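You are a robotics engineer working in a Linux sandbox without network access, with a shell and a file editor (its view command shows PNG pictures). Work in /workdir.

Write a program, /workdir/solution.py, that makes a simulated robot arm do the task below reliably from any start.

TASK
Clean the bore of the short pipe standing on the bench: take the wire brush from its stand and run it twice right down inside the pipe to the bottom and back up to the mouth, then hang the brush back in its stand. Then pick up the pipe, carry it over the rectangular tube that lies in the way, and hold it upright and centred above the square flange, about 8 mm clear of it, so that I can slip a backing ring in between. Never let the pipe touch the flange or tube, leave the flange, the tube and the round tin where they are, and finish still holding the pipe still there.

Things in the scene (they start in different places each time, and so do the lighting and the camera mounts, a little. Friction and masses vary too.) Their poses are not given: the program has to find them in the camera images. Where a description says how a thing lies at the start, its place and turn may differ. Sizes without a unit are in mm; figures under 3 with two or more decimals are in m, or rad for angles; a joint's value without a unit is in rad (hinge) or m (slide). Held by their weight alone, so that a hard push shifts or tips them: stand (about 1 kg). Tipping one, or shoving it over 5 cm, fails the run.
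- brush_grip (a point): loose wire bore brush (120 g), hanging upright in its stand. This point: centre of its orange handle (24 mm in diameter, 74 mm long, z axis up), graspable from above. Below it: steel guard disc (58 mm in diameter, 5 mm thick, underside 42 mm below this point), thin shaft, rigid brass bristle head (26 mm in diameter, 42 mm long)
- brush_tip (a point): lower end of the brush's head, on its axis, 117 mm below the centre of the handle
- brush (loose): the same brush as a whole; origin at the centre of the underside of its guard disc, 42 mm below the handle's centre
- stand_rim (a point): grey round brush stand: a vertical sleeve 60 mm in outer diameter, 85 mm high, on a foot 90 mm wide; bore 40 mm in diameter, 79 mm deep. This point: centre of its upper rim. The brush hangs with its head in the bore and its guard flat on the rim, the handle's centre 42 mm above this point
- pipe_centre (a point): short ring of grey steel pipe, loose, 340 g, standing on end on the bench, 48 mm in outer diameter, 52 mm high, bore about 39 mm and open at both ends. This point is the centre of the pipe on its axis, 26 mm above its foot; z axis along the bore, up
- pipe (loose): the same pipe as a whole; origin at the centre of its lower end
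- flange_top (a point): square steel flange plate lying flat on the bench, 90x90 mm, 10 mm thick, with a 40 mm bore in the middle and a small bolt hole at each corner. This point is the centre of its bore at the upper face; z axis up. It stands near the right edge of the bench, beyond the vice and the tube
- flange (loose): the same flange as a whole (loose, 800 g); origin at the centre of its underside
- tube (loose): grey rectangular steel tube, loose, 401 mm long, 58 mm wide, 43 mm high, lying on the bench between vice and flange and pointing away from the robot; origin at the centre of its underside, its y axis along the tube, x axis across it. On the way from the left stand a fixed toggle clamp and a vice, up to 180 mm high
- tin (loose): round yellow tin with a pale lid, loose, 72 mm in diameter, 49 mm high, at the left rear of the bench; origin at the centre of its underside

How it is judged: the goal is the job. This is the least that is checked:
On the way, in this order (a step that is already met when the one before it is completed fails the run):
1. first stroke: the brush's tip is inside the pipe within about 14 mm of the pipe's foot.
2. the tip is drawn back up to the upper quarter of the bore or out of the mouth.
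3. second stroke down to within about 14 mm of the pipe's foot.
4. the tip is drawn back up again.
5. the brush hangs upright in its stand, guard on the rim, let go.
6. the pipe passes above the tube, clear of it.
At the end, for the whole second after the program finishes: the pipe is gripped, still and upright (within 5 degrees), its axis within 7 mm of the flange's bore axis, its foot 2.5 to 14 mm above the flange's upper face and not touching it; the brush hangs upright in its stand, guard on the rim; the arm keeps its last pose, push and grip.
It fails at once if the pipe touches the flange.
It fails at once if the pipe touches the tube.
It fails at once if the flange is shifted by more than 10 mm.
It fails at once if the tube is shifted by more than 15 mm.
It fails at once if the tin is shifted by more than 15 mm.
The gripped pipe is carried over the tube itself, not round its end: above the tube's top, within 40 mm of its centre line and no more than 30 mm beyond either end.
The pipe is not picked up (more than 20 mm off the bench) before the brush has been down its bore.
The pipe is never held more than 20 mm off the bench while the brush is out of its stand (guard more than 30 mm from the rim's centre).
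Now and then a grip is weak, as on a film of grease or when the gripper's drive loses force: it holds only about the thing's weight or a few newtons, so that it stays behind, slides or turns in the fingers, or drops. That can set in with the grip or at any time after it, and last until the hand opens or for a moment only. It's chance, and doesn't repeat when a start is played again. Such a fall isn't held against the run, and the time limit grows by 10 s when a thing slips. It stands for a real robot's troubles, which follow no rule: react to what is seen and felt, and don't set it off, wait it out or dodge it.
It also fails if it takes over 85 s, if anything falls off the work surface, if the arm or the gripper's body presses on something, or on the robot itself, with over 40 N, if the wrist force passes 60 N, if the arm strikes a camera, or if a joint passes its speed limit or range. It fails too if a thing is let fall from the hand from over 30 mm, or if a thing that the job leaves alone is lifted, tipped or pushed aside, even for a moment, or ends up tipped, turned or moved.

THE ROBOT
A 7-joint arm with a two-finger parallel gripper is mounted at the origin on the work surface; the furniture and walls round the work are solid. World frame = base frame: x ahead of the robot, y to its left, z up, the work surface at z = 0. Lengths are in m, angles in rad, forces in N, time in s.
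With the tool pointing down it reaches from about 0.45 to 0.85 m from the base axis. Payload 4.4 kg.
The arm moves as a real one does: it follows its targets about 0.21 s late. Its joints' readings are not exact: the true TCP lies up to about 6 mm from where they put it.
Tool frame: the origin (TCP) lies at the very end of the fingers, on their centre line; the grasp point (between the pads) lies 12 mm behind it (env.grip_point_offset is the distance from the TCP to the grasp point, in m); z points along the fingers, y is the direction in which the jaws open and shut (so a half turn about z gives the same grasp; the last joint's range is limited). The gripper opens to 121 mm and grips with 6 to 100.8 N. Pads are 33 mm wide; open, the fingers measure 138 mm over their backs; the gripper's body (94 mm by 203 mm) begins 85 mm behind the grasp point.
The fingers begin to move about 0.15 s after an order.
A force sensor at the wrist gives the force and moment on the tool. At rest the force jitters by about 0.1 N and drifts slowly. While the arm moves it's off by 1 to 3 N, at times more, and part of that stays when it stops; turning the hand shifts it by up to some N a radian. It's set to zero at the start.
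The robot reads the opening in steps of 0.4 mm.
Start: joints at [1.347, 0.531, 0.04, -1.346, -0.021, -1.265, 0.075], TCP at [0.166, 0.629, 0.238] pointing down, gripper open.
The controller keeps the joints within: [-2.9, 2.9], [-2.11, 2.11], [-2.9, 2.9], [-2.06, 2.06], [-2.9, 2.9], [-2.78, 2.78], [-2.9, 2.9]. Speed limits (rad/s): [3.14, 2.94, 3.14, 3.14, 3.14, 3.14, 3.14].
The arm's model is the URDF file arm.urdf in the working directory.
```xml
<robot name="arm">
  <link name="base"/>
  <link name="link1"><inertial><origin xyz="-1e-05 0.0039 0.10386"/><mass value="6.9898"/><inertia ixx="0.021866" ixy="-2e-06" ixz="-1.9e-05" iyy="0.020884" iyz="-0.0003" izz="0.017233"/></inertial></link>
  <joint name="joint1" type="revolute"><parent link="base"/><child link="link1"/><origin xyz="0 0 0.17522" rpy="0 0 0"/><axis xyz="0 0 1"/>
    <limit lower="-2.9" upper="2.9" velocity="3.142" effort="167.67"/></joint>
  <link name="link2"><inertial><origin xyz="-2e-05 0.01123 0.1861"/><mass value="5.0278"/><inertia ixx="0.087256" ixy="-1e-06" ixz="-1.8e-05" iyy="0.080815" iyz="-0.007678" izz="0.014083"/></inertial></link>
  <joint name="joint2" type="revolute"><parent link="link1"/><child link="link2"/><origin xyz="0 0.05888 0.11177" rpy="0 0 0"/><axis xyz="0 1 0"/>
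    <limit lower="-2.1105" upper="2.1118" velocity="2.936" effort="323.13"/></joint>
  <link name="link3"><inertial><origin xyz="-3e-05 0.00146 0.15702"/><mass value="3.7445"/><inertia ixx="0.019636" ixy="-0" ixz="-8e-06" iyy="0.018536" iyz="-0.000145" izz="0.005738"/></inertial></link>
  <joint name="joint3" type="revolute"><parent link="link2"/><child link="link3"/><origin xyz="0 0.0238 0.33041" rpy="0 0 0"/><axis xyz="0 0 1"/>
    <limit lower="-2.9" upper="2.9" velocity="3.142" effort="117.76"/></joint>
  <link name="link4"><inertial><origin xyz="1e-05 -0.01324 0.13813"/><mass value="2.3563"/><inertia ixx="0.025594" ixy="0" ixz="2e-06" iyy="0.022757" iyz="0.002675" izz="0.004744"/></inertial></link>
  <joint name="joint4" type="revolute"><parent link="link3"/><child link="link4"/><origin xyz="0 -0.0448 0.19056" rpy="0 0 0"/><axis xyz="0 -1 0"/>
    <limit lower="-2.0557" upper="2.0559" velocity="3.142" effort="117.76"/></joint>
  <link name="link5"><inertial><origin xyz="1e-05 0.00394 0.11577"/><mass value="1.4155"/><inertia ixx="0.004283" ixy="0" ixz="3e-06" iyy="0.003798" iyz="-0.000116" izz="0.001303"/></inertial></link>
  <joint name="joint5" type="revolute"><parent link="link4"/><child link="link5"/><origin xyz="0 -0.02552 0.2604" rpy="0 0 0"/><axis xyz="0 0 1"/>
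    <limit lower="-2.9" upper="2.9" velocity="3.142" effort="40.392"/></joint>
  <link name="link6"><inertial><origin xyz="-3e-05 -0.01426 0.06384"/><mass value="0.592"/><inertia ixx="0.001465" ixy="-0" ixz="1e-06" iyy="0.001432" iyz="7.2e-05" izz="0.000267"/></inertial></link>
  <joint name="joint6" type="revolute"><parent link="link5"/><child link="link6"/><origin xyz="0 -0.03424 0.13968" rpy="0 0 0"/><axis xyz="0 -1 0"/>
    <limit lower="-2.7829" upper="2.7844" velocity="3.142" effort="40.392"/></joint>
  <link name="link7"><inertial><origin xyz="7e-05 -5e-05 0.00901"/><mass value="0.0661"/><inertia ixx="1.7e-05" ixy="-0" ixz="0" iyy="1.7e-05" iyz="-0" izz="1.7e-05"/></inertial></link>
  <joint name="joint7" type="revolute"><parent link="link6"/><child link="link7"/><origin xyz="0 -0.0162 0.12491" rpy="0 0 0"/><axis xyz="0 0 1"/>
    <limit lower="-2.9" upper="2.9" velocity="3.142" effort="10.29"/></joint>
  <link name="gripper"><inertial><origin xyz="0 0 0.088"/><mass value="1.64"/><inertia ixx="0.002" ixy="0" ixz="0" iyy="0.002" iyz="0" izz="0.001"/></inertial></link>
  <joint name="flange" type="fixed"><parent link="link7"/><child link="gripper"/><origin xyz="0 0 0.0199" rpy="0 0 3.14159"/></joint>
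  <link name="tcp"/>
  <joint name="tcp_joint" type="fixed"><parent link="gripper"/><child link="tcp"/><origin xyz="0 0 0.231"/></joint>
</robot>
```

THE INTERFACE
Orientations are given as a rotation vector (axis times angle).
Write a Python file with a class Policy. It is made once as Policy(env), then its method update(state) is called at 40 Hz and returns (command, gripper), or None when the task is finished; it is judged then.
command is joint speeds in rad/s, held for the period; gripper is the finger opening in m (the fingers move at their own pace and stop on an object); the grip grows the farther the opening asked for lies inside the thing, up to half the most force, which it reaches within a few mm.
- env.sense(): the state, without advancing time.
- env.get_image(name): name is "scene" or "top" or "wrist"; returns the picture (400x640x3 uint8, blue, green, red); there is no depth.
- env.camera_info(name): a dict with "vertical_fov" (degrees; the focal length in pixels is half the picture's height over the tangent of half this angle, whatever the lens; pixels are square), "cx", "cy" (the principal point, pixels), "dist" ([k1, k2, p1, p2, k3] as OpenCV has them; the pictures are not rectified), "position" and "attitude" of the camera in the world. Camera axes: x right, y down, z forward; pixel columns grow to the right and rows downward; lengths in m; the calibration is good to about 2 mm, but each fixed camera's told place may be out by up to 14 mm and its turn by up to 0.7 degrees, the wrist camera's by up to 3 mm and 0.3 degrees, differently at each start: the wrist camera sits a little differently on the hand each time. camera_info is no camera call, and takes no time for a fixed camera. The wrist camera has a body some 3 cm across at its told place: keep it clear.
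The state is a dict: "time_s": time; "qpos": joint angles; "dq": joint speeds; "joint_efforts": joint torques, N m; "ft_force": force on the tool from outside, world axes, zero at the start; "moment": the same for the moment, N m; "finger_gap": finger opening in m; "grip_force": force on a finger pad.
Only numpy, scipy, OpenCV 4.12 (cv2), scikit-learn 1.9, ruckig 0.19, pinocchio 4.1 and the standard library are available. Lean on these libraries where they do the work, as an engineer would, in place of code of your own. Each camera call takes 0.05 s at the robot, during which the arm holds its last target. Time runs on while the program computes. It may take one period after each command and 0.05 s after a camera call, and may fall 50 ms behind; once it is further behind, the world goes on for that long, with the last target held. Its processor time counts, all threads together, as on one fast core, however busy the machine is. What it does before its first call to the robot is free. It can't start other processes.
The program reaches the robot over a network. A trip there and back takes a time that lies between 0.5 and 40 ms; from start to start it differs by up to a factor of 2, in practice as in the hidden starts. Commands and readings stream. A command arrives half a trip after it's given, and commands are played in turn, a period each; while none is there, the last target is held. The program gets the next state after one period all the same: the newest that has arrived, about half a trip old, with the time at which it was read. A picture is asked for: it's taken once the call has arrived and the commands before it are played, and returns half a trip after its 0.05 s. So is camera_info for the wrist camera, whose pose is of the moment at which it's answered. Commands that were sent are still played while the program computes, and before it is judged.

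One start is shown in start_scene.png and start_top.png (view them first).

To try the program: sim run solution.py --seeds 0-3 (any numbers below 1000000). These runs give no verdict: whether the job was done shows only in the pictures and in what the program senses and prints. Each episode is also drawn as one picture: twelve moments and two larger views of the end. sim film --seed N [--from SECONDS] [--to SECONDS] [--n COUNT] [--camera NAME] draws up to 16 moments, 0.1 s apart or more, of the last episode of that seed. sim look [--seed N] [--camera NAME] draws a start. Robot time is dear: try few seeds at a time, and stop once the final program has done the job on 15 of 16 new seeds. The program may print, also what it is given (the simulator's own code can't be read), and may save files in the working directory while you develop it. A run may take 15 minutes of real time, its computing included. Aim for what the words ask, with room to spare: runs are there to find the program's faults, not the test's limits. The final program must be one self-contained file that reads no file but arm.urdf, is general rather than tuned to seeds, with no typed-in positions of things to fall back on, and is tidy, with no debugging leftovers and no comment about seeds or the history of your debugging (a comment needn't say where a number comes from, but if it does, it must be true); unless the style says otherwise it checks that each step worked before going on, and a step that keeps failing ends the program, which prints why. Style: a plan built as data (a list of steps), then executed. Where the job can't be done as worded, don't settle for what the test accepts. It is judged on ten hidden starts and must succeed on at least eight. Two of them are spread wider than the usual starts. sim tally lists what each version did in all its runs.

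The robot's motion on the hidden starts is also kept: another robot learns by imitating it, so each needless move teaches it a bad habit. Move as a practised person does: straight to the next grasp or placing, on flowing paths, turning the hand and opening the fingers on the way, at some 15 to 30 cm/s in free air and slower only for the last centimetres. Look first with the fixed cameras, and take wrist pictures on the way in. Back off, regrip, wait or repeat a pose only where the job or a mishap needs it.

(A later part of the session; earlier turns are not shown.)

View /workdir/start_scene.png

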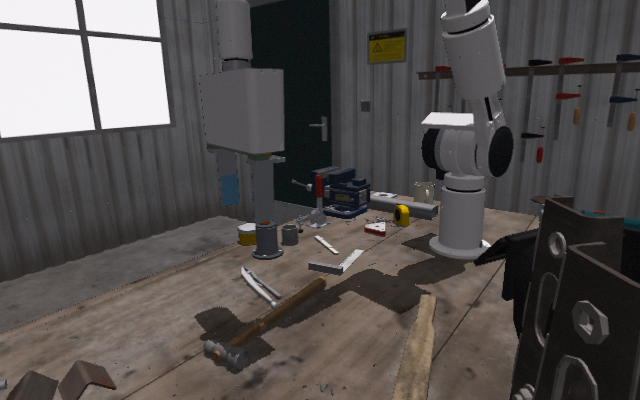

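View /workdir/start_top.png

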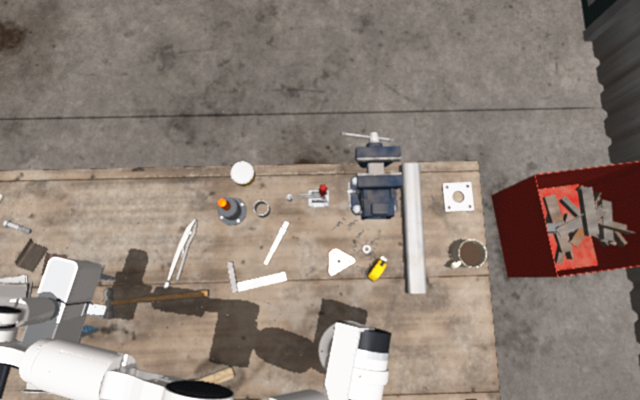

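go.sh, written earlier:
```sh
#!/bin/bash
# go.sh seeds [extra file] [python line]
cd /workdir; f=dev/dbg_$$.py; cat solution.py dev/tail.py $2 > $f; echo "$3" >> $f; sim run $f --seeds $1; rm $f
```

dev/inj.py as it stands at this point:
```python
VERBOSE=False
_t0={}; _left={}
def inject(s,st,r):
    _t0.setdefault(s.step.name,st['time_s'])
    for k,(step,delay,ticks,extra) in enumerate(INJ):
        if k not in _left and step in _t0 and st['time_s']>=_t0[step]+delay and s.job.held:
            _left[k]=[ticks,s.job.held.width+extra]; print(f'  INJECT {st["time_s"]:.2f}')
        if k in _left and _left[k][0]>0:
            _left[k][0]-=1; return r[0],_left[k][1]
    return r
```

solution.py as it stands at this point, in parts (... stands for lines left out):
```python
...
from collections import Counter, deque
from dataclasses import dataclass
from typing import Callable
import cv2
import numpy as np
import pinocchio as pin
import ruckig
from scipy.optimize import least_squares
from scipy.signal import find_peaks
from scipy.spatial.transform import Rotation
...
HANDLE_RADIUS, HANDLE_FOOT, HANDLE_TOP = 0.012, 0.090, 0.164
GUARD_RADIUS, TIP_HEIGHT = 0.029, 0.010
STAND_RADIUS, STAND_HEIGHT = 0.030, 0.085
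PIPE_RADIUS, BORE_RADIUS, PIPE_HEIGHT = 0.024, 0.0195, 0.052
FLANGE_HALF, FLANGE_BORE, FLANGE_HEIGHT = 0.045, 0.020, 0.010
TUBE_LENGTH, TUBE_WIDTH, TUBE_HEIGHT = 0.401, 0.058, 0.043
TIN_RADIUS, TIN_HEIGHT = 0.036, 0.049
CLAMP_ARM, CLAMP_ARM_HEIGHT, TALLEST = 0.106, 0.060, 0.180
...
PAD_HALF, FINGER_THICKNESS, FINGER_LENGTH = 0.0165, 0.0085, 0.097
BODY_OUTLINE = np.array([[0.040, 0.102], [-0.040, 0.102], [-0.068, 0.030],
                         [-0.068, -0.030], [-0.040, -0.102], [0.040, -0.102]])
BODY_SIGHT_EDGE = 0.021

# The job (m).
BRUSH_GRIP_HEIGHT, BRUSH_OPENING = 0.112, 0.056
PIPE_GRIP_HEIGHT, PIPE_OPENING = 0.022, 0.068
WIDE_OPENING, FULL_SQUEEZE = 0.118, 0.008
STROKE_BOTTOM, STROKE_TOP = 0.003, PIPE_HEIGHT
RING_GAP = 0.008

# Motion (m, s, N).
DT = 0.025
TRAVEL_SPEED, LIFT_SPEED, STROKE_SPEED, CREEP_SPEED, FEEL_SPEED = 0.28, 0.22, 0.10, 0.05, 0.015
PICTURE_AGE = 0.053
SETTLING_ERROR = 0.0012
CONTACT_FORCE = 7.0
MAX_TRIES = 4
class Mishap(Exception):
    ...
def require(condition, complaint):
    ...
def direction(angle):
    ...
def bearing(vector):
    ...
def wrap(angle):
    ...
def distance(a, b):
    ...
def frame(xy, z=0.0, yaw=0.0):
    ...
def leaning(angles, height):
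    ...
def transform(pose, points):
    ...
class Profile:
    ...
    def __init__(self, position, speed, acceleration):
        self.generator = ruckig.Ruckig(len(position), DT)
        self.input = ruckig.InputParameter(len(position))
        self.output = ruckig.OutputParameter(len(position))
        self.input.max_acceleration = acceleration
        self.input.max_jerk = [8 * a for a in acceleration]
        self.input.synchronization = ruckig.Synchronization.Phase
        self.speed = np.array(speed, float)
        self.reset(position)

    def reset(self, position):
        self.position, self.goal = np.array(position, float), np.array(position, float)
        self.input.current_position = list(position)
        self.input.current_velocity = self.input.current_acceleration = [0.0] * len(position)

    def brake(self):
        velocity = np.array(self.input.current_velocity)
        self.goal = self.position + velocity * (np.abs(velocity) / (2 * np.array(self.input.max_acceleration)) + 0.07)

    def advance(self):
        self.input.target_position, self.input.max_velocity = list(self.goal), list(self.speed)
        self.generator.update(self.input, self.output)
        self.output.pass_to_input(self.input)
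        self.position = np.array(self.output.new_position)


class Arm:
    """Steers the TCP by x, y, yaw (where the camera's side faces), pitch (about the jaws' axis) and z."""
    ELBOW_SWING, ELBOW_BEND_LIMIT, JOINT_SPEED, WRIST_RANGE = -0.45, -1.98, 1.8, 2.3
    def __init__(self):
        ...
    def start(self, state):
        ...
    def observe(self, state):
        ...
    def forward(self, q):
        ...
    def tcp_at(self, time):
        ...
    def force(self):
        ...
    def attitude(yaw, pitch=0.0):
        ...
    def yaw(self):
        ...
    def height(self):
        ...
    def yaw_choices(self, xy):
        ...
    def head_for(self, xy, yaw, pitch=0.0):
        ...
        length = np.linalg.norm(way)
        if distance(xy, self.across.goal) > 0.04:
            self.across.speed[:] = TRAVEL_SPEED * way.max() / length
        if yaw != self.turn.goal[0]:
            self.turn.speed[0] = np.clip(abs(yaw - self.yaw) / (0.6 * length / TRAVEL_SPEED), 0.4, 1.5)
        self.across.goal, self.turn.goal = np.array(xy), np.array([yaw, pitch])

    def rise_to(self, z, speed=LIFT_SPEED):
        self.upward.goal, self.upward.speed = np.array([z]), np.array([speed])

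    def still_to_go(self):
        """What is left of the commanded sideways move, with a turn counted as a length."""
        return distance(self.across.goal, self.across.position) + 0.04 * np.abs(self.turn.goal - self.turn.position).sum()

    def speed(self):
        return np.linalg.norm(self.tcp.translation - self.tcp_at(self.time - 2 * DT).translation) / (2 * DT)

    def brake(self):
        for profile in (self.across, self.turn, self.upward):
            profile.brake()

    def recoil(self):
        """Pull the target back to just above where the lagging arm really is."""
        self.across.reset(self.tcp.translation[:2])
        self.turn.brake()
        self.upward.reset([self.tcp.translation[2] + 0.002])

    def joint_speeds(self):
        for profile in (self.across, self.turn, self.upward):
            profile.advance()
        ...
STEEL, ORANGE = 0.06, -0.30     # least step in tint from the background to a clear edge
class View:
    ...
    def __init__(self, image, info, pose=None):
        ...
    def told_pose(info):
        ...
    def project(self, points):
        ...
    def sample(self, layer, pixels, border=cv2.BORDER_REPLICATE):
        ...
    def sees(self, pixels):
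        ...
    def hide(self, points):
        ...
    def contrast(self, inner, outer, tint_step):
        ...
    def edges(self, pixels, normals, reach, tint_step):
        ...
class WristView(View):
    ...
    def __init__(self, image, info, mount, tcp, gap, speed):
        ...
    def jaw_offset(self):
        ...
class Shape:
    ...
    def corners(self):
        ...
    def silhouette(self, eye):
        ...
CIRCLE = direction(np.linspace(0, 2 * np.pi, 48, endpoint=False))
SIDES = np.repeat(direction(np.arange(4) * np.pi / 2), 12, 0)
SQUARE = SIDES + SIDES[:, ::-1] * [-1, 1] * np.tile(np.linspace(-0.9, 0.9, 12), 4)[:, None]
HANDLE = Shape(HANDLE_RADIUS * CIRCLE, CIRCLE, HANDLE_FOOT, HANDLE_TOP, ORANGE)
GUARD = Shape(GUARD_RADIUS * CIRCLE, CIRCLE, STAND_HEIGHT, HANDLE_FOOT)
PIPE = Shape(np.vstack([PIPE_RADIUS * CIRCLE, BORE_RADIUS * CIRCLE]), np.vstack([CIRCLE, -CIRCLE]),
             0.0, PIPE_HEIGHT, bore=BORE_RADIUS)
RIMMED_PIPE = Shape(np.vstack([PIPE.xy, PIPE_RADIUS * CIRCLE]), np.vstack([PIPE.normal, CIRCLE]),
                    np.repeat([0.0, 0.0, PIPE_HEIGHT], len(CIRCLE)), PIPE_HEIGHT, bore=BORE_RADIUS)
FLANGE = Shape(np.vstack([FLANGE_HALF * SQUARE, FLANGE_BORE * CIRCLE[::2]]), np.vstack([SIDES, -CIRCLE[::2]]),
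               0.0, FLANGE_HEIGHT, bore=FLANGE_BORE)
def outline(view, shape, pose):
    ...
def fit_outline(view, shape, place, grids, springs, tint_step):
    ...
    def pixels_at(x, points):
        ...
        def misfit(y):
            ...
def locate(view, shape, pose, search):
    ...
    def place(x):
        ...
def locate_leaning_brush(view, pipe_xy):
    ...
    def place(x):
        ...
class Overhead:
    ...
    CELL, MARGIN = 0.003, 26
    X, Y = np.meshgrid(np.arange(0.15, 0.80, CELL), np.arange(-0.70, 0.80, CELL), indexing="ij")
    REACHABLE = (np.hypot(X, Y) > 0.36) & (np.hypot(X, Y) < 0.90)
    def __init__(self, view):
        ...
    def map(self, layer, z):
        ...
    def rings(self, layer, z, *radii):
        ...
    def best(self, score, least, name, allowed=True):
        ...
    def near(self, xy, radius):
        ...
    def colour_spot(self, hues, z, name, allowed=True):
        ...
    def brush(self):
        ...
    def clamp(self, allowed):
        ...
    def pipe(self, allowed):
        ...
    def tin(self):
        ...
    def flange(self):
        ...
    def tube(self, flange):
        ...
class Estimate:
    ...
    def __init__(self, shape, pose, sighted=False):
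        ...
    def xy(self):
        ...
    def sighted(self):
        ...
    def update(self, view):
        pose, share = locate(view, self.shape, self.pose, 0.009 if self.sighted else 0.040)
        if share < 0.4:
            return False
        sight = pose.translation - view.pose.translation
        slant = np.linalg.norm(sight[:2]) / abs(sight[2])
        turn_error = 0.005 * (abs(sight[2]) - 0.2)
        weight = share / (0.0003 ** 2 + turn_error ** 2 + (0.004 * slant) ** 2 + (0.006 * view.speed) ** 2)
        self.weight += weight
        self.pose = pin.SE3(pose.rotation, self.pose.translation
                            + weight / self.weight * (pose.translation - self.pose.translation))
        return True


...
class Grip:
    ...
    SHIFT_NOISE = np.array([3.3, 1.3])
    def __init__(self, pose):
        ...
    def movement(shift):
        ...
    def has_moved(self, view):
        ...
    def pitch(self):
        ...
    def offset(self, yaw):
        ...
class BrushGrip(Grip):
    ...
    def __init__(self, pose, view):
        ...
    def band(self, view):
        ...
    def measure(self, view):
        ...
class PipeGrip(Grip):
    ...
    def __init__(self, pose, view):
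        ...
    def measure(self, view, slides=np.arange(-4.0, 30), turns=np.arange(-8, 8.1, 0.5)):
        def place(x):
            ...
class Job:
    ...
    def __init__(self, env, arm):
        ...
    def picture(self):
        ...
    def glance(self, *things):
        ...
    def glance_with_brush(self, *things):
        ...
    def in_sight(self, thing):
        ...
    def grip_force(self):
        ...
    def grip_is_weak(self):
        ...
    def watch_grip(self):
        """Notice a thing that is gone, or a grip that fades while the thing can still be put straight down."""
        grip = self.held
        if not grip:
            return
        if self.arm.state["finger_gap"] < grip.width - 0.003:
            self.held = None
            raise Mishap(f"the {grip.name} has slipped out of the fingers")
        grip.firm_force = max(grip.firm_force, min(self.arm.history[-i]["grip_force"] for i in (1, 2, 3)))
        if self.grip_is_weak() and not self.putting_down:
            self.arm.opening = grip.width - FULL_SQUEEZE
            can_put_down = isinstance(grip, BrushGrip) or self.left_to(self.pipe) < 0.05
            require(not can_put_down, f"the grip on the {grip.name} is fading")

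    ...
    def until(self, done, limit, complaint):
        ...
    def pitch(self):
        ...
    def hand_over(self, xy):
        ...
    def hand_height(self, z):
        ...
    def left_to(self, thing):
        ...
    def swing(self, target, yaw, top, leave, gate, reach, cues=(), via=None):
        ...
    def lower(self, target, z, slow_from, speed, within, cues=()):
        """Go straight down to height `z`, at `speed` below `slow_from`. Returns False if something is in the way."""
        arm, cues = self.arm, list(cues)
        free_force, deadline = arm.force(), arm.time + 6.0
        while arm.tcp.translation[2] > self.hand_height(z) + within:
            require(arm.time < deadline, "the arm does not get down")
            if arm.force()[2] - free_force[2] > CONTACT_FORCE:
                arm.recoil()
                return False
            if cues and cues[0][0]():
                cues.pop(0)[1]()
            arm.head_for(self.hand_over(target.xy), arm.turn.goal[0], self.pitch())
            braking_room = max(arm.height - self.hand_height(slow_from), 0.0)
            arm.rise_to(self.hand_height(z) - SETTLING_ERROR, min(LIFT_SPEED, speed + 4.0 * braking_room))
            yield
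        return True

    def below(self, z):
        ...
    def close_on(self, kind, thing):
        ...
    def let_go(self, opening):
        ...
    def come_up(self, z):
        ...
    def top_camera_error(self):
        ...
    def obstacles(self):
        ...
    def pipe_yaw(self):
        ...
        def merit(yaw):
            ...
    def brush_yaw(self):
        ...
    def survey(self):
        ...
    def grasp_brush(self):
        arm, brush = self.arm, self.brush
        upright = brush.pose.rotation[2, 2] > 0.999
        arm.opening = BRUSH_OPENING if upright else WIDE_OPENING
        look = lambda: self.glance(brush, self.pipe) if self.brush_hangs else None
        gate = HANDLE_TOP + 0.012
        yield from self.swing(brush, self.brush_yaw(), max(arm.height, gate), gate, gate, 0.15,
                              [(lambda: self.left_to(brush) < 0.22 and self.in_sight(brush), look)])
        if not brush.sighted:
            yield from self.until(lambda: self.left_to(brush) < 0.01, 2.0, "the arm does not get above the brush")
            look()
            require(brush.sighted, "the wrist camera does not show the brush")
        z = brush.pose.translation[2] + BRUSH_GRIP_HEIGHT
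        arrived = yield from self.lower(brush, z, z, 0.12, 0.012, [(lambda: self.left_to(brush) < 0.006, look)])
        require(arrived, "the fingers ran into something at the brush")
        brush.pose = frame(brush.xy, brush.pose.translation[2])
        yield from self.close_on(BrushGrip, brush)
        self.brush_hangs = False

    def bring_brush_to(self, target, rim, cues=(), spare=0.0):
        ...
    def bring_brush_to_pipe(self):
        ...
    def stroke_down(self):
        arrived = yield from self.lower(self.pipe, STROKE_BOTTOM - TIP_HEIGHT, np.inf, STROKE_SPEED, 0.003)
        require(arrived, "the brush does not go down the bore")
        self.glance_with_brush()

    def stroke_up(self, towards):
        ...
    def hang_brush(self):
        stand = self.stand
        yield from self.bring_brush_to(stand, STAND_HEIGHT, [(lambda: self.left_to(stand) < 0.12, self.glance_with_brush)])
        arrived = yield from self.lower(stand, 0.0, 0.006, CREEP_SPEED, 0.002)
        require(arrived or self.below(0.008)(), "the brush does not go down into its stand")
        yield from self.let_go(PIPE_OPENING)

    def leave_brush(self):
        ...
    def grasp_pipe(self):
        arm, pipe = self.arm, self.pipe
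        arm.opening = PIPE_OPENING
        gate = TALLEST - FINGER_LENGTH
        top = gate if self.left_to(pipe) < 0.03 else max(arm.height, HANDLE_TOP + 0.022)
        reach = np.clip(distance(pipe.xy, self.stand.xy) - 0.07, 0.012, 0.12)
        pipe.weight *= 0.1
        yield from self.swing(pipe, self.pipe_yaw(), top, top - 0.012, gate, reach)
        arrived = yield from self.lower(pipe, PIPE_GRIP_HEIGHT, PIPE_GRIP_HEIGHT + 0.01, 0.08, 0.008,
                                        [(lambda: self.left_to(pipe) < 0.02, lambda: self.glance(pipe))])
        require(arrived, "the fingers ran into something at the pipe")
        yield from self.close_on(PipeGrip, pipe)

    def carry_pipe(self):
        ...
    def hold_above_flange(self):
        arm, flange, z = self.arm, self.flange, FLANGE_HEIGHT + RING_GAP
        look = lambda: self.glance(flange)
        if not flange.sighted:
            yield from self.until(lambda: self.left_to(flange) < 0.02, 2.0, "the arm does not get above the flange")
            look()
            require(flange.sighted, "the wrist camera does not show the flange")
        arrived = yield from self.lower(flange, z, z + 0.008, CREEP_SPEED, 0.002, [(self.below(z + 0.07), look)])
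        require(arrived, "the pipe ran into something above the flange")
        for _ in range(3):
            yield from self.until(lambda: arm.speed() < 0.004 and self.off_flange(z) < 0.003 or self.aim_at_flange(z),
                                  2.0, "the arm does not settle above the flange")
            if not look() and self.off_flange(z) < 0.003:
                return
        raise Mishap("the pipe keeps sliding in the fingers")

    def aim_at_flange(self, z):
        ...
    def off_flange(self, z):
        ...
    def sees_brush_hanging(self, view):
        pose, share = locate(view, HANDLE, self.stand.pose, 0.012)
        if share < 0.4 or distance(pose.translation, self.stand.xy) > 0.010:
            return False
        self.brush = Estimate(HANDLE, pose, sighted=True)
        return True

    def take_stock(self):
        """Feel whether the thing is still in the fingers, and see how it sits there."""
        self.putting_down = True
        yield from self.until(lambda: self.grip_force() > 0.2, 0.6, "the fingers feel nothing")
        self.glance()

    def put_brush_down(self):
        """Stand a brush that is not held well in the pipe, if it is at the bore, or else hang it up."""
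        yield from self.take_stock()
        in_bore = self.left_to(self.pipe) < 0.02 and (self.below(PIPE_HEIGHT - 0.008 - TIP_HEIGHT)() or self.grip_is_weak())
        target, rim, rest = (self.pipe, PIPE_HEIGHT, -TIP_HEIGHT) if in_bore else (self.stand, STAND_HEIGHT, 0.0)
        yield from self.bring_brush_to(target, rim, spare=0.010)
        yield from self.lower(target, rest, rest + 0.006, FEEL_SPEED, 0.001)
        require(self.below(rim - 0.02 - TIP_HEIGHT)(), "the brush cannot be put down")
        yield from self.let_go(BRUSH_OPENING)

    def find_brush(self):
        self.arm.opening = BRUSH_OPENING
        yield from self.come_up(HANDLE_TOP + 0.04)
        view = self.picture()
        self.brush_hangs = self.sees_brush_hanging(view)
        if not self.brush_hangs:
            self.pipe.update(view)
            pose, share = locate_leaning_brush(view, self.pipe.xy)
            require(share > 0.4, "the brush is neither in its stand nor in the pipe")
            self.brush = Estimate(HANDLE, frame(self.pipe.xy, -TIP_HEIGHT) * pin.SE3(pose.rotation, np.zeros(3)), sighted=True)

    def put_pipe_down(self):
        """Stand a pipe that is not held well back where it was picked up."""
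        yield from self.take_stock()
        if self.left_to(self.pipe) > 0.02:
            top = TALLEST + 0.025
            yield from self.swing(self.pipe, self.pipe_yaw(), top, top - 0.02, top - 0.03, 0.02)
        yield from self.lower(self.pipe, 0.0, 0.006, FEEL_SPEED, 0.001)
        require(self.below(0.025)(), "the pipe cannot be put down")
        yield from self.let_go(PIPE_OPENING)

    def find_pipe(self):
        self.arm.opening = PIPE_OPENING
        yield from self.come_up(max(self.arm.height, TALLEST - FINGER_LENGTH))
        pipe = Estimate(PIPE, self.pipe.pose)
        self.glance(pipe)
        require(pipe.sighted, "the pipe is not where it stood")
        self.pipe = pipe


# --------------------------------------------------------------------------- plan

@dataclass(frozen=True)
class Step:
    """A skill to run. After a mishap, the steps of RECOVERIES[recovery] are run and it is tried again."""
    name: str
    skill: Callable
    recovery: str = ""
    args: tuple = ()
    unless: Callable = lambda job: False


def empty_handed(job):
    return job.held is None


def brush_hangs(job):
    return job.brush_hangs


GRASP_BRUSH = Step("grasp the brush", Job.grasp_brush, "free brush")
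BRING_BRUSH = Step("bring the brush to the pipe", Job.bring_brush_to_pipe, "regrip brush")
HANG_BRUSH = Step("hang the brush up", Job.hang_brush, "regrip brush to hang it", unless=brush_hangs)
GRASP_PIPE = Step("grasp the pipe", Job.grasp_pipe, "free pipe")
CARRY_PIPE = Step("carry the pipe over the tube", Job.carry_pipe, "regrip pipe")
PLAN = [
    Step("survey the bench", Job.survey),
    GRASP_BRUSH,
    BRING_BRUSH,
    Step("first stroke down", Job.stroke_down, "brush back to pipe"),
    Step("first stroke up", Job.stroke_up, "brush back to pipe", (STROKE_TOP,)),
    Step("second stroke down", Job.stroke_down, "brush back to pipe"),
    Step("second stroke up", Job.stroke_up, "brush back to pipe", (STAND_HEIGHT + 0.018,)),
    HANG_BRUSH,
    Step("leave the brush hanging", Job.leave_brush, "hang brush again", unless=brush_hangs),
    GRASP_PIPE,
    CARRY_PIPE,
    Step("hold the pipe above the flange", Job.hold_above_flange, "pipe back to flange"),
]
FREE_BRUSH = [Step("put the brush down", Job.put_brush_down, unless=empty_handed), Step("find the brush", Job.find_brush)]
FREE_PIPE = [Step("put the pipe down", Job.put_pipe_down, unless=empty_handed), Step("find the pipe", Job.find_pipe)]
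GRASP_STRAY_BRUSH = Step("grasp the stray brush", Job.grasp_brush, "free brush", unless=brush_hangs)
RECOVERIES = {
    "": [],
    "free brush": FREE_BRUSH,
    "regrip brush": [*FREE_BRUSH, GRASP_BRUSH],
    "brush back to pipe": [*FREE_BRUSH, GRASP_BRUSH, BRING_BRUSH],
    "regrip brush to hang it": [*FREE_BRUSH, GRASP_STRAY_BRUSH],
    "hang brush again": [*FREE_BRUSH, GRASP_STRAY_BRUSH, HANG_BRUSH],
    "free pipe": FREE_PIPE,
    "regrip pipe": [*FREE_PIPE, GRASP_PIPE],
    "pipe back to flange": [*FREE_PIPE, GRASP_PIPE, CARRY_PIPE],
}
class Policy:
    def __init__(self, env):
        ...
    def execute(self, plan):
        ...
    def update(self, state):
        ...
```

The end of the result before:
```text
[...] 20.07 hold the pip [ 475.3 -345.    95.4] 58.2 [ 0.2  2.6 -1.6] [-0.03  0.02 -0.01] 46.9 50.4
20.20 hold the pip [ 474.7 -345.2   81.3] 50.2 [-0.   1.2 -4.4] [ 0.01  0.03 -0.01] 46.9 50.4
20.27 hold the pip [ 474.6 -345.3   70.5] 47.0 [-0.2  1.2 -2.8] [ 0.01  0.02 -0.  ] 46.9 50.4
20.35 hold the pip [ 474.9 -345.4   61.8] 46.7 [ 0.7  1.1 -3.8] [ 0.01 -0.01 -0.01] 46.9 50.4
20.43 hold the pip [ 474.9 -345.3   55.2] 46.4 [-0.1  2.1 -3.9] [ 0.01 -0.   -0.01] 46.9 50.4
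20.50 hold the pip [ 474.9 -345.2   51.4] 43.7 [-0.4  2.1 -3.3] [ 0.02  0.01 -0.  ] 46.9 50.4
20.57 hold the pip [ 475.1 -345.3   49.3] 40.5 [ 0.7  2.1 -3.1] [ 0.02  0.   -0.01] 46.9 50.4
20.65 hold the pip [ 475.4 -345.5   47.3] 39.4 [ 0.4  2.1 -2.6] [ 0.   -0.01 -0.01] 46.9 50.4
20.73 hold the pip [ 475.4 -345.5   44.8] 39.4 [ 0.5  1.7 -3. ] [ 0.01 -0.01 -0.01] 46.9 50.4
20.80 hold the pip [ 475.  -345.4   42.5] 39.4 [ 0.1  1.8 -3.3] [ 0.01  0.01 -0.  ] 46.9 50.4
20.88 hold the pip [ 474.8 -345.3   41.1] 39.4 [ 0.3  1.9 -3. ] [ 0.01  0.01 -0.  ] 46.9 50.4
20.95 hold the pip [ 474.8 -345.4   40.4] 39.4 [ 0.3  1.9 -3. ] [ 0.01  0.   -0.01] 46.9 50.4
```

```bash
cd /workdir; python3 - <<'E'
s=open('solution.py').read()
def between(a,b,new):
    global s
    i=s.index(a); j=s.index(b,i) if b else len(s); s=s[:i]+new+s[j:]
def rep(a,b):
    global s
    assert s.count(a)==1,(a,s.count(a)); s=s.replace(a,b)
rep("[8 * a for a in acceleration]","[10 * a for a in acceleration]")
rep('''        self.input.current_velocity = self.input.current_acceleration = [0.0] * len(position)
''','''        self.input.current_velocity = self.input.current_acceleration = [0.0] * len(position)
        self.input.target_velocity = [0.0] * len(position)
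''')
rep('''(2 * np.array(self.input.max_acceleration)) + 0.07)
''','''(2 * np.array(self.input.max_acceleration)) + 0.07)
        self.input.target_velocity = [0.0] * len(velocity)
''')
between("    def rise_to","    def still_to_go",'''    def rise_to(self, z, speed=LIFT_SPEED, end_velocity=0.0):
        self.upward.goal, self.upward.speed = np.array([z]), np.array([speed])
        self.upward.input.target_velocity = [end_velocity]

''')
between("    def brake(self):\n        for profile","    def recoil",'''    def brake(self):
        """Come to rest, and end a lift at once so that a loose thing stays low."""
        for profile in (self.across, self.turn, self.upward):
            profile.brake()
        if self.height > self.tcp.translation[2] + 0.008:
            self.upward.reset([self.tcp.translation[2] + 0.008])

''')
between("            braking_room =","            yield\n        return True",'''            if arm.height > self.hand_height(slow_from) + 0.15 * speed:
                arm.rise_to(self.hand_height(slow_from), LIFT_SPEED, -speed)
            else:
                arm.rise_to(self.hand_height(z) - SETTLING_ERROR, speed)
''')
rep("self.lower(brush, z, z, 0.12, 0.012,","self.lower(brush, z, z + 0.025, 0.12, 0.012,")
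rep("PIPE_GRIP_HEIGHT + 0.01, 0.08, 0.008","PIPE_GRIP_HEIGHT + 0.02, 0.10, 0.010")
rep("STROKE_BOTTOM - TIP_HEIGHT, np.inf,","STROKE_BOTTOM - TIP_HEIGHT, STAND_HEIGHT,")
rep("self.lower(stand, 0.0, 0.006,","self.lower(stand, 0.0, 0.008,")
rep("z, z + 0.008, CREEP_SPEED","z, z + 0.012, CREEP_SPEED")
between("    def take_stock","    def find_brush",'''    def take_stock(self):
        """Come to rest, feel whether the thing is still in the fingers, and see how it sits there."""
        self.putting_down = True
        yield from self.until(lambda: self.arm.state["grip_force"] > 0.5 and self.arm.speed() < 0.05,
                              1.5, "the fingers feel nothing")
        self.glance()

    def feel_down(self, target, rest):
        """Lower a thing that may have slid until it stands on its support."""
        if (yield from self.lower(target, rest + 0.015, rest + 0.030, CREEP_SPEED, 0.004)):
            self.glance()
            yield from self.lower(target, rest, np.inf, FEEL_SPEED, 0.001)

    def put_brush_down(self):
        """Stand a brush that is not held well in the pipe, if it is at the bore, or else hang it up."""
        yield from self.take_stock()
        in_bore = self.left_to(self.pipe) < 0.02 and (self.below(PIPE_HEIGHT - 0.008 - TIP_HEIGHT)() or self.grip_is_weak())
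        target, rim, rest = (self.pipe, PIPE_HEIGHT, -TIP_HEIGHT) if in_bore else (self.stand, STAND_HEIGHT, 0.0)
        yield from self.bring_brush_to(target, rim, spare=0.010)
        yield from self.feel_down(target, rest)
        require(self.below(rest + 0.02)(), "the brush cannot be put down")
        yield from self.let_go(BRUSH_OPENING)

''')
rep("        yield from self.lower(self.pipe, 0.0, 0.006, FEEL_SPEED, 0.001)\n","        yield from self.feel_down(self.pipe, 0.0)\n")
between("    def find_pipe","\n\n# ------",'''    def find_pipe(self):
        """Look for the pipe where it stood, or else round the place where it left the hand."""
        arm = self.arm
        arm.opening = PIPE_OPENING
        pipe = Estimate(PIPE, self.pipe.pose)
        if self.left_to(pipe) < 0.03:
            yield from self.come_up(max(arm.height, TALLEST - FINGER_LENGTH))
            self.glance(pipe)
        if not pipe.sighted:
            view = yield from self.look_from_above(self.last_held_at)
            maps = Overhead(view)
            pipe = Estimate(PIPE, frame(maps.pipe(maps.map(view.clear, PIPE_HEIGHT) > 0.99)))
            require(pipe.update(view), "the pipe does not stand on the bench near where it fell")
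            require(pipe.xy[1] > self.clamp[1] + 0.06, "the pipe has fallen where the hand cannot get round it")
        self.pipe = pipe

    def look_from_above(self, xy):
        """A still picture from high up, with a place in plain view ahead of the fingers."""
        arm = self.arm
        yaw = bearing(xy) + 0.35
        vantage = Estimate(None, frame(xy - 0.07 * direction(yaw)))
        yield from self.swing(vantage, yaw, VANTAGE_HEIGHT, TALLEST + 0.01, VANTAGE_HEIGHT, 0.1)
        yield from self.come_up(VANTAGE_HEIGHT)
        return self.picture()
''')
rep("RING_GAP = 0.008\n","RING_GAP = 0.008\nVANTAGE_HEIGHT = 0.23\n")
rep('''        grip.firm_force = max(''','''        if self.grip_force() > 0.5:
            self.last_held_at = self.arm.tcp.translation[:2]
        grip.firm_force = max(''')
rep('''        reach = np.clip(distance(pipe.xy, self.stand.xy) - 0.07, 0.012, 0.12)
''','''        reach = np.clip(self.left_to(pipe) - 0.07, 0.012, 0.12) if self.left_to(self.stand) < 0.02 else 0.012
''')
rep('''require(share > 0.4, "the brush is neither''','''require(share > 0.6 and pose.rotation[2, 2] > 0.93, "the brush is neither''')
open('solution.py','w').write(s)
E
dev/go.sh 100-111 "" "VERBOSE=False" | grep -v -E "^    [0-9.]+ (survey|grasp the b|bring|first|second|hang|leave|grasp the p|carry|hold)|drawn|printed"
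```

```text
seed 100: ran (19.14 s, 0.28 s of it while the program computed)
  peaks (forces smoothed over 0.04 s; joint_speed as a share of its limit): {'wrist_N': 6.77, 'joint_speed': 0.29}
    Done after 17.8 s.
    /workdir/dev/logs/17992185026.pkl
seed 101: ran (22.11 s, 0.12 s of it while the program computed)
  peaks (forces smoothed over 0.04 s; joint_speed as a share of its limit): {'wrist_N': 6.28, 'joint_speed': 0.33}
    Done after 20.8 s.
    /workdir/dev/logs/17992184871.pkl
seed 102: ran (21.24 s, 0.3 s of it while the program computed)
  peaks (forces smoothed over 0.04 s; joint_speed as a share of its limit): {'wrist_N': 6.25, 'joint_speed': 0.34}
    Done after 19.8 s.
    /workdir/dev/logs/17992184854.pkl
seed 103: ran (20.83 s, 0.17 s of it while the program computed)
  peaks (forces smoothed over 0.04 s; joint_speed as a share of its limit): {'wrist_N': 6.36, 'joint_speed': 0.37}
    Done after 19.5 s.
    /workdir/dev/logs/17992184858.pkl
seed 104: ran (19.26 s, 0.15 s of it while the program computed)
  peaks (forces smoothed over 0.04 s; joint_speed as a share of its limit): {'wrist_N': 7.05, 'joint_speed': 0.28}
    Done after 17.9 s.
    /workdir/dev/logs/17992185529.pkl
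seed 105: ran (51.7 s, 0.29 s of it while the program computed)
  peaks (forces smoothed over 0.04 s; joint_speed as a share of its limit): {'wrist_N': 8.6, 'joint_speed': 0.28}
    19.8 s, 'hold the pipe above the flange': the pipe keeps sliding in the fingers; recovering.
    19.73 put the pipe down
    26.31 find the pipe
    28.6 s, 'carry the pipe over the tube': the grip on the pipe is fading; recovering.
    28.61 put the pipe down
    29.1 s, 'put the pipe down': the pipe has slipped out of the fingers; recovering.
    29.07 find the pipe
    37.1 s, 'hold the pipe above the flange': the pipe keeps sliding in the fingers; recovering.
    37.00 put the pipe down
    43.53 find the pipe
    Done after 50.3 s.
    /workdir/dev/logs/17992187118.pkl
seed 106: ran (13.02 s, 0.11 s of it while the program computed)
  peaks (forces smoothed over 0.04 s; joint_speed as a share of its limit): {'wrist_N': 6.94, 'joint_speed': 0.21}
    3.8 s, 'grasp the brush': the brush is not to be seen in the fingers; recovering.
    3.70 find the brush
    6.2 s, 'grasp the brush': the brush is not to be seen in the fingers; recovering.
    6.19 find the brush
    8.7 s, 'grasp the brush': the brush is not to be seen in the fingers; recovering.
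    8.68 find the brush
    Giving up: 'grasp the brush' failed 4 times, last because the brush is not to be seen in the fingers.
    /workdir/dev/logs/17992185396.pkl
seed 107: ran (20.55 s, 0.26 s of it while the program computed)
  peaks (forces smoothed over 0.04 s; joint_speed as a share of its limit): {'wrist_N': 6.76, 'joint_speed': 0.29}
    Done after 19.2 s.
    /workdir/dev/logs/17992185722.pkl
seed 108: ran (19.95 s, 0.33 s of it while the program computed)
  peaks (forces smoothed over 0.04 s; joint_speed as a share of its limit): {'wrist_N': 7.42, 'joint_speed': 0.57}
    Done after 18.6 s.
    /workdir/dev/logs/17992186086.pkl
seed 109: ran (20.42 s, 0.24 s of it while the program computed)
  peaks (forces smoothed over 0.04 s; joint_speed as a share of its limit): {'wrist_N': 7.8, 'joint_speed': 0.31}
    Done after 19.1 s.
    /workdir/dev/logs/17992186241.pkl
seed 110: ran (20.3 s, 0.16 s of it while the program computed)
  peaks (forces smoothed over 0.04 s; joint_speed as a share of its limit): {'wrist_N': 6.05, 'joint_speed': 0.34}
    Done after 18.9 s.
    /workdir/dev/logs/17992186385.pkl
seed 111: ran (37.83 s, 0.17 s of it while the program computed)
  peaks (forces smoothed over 0.04 s; joint_speed as a share of its limit): {'wrist_N': 7.81, 'joint_speed': 0.44}
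    21.7 s, 'hold the pipe above the flange': the pipe keeps sliding in the fingers; recovering.
    21.68 put the pipe down
    29.77 find the pipe
    Done after 36.5 s.
    /workdir/dev/logs/17992187101.pkl
12 run
```

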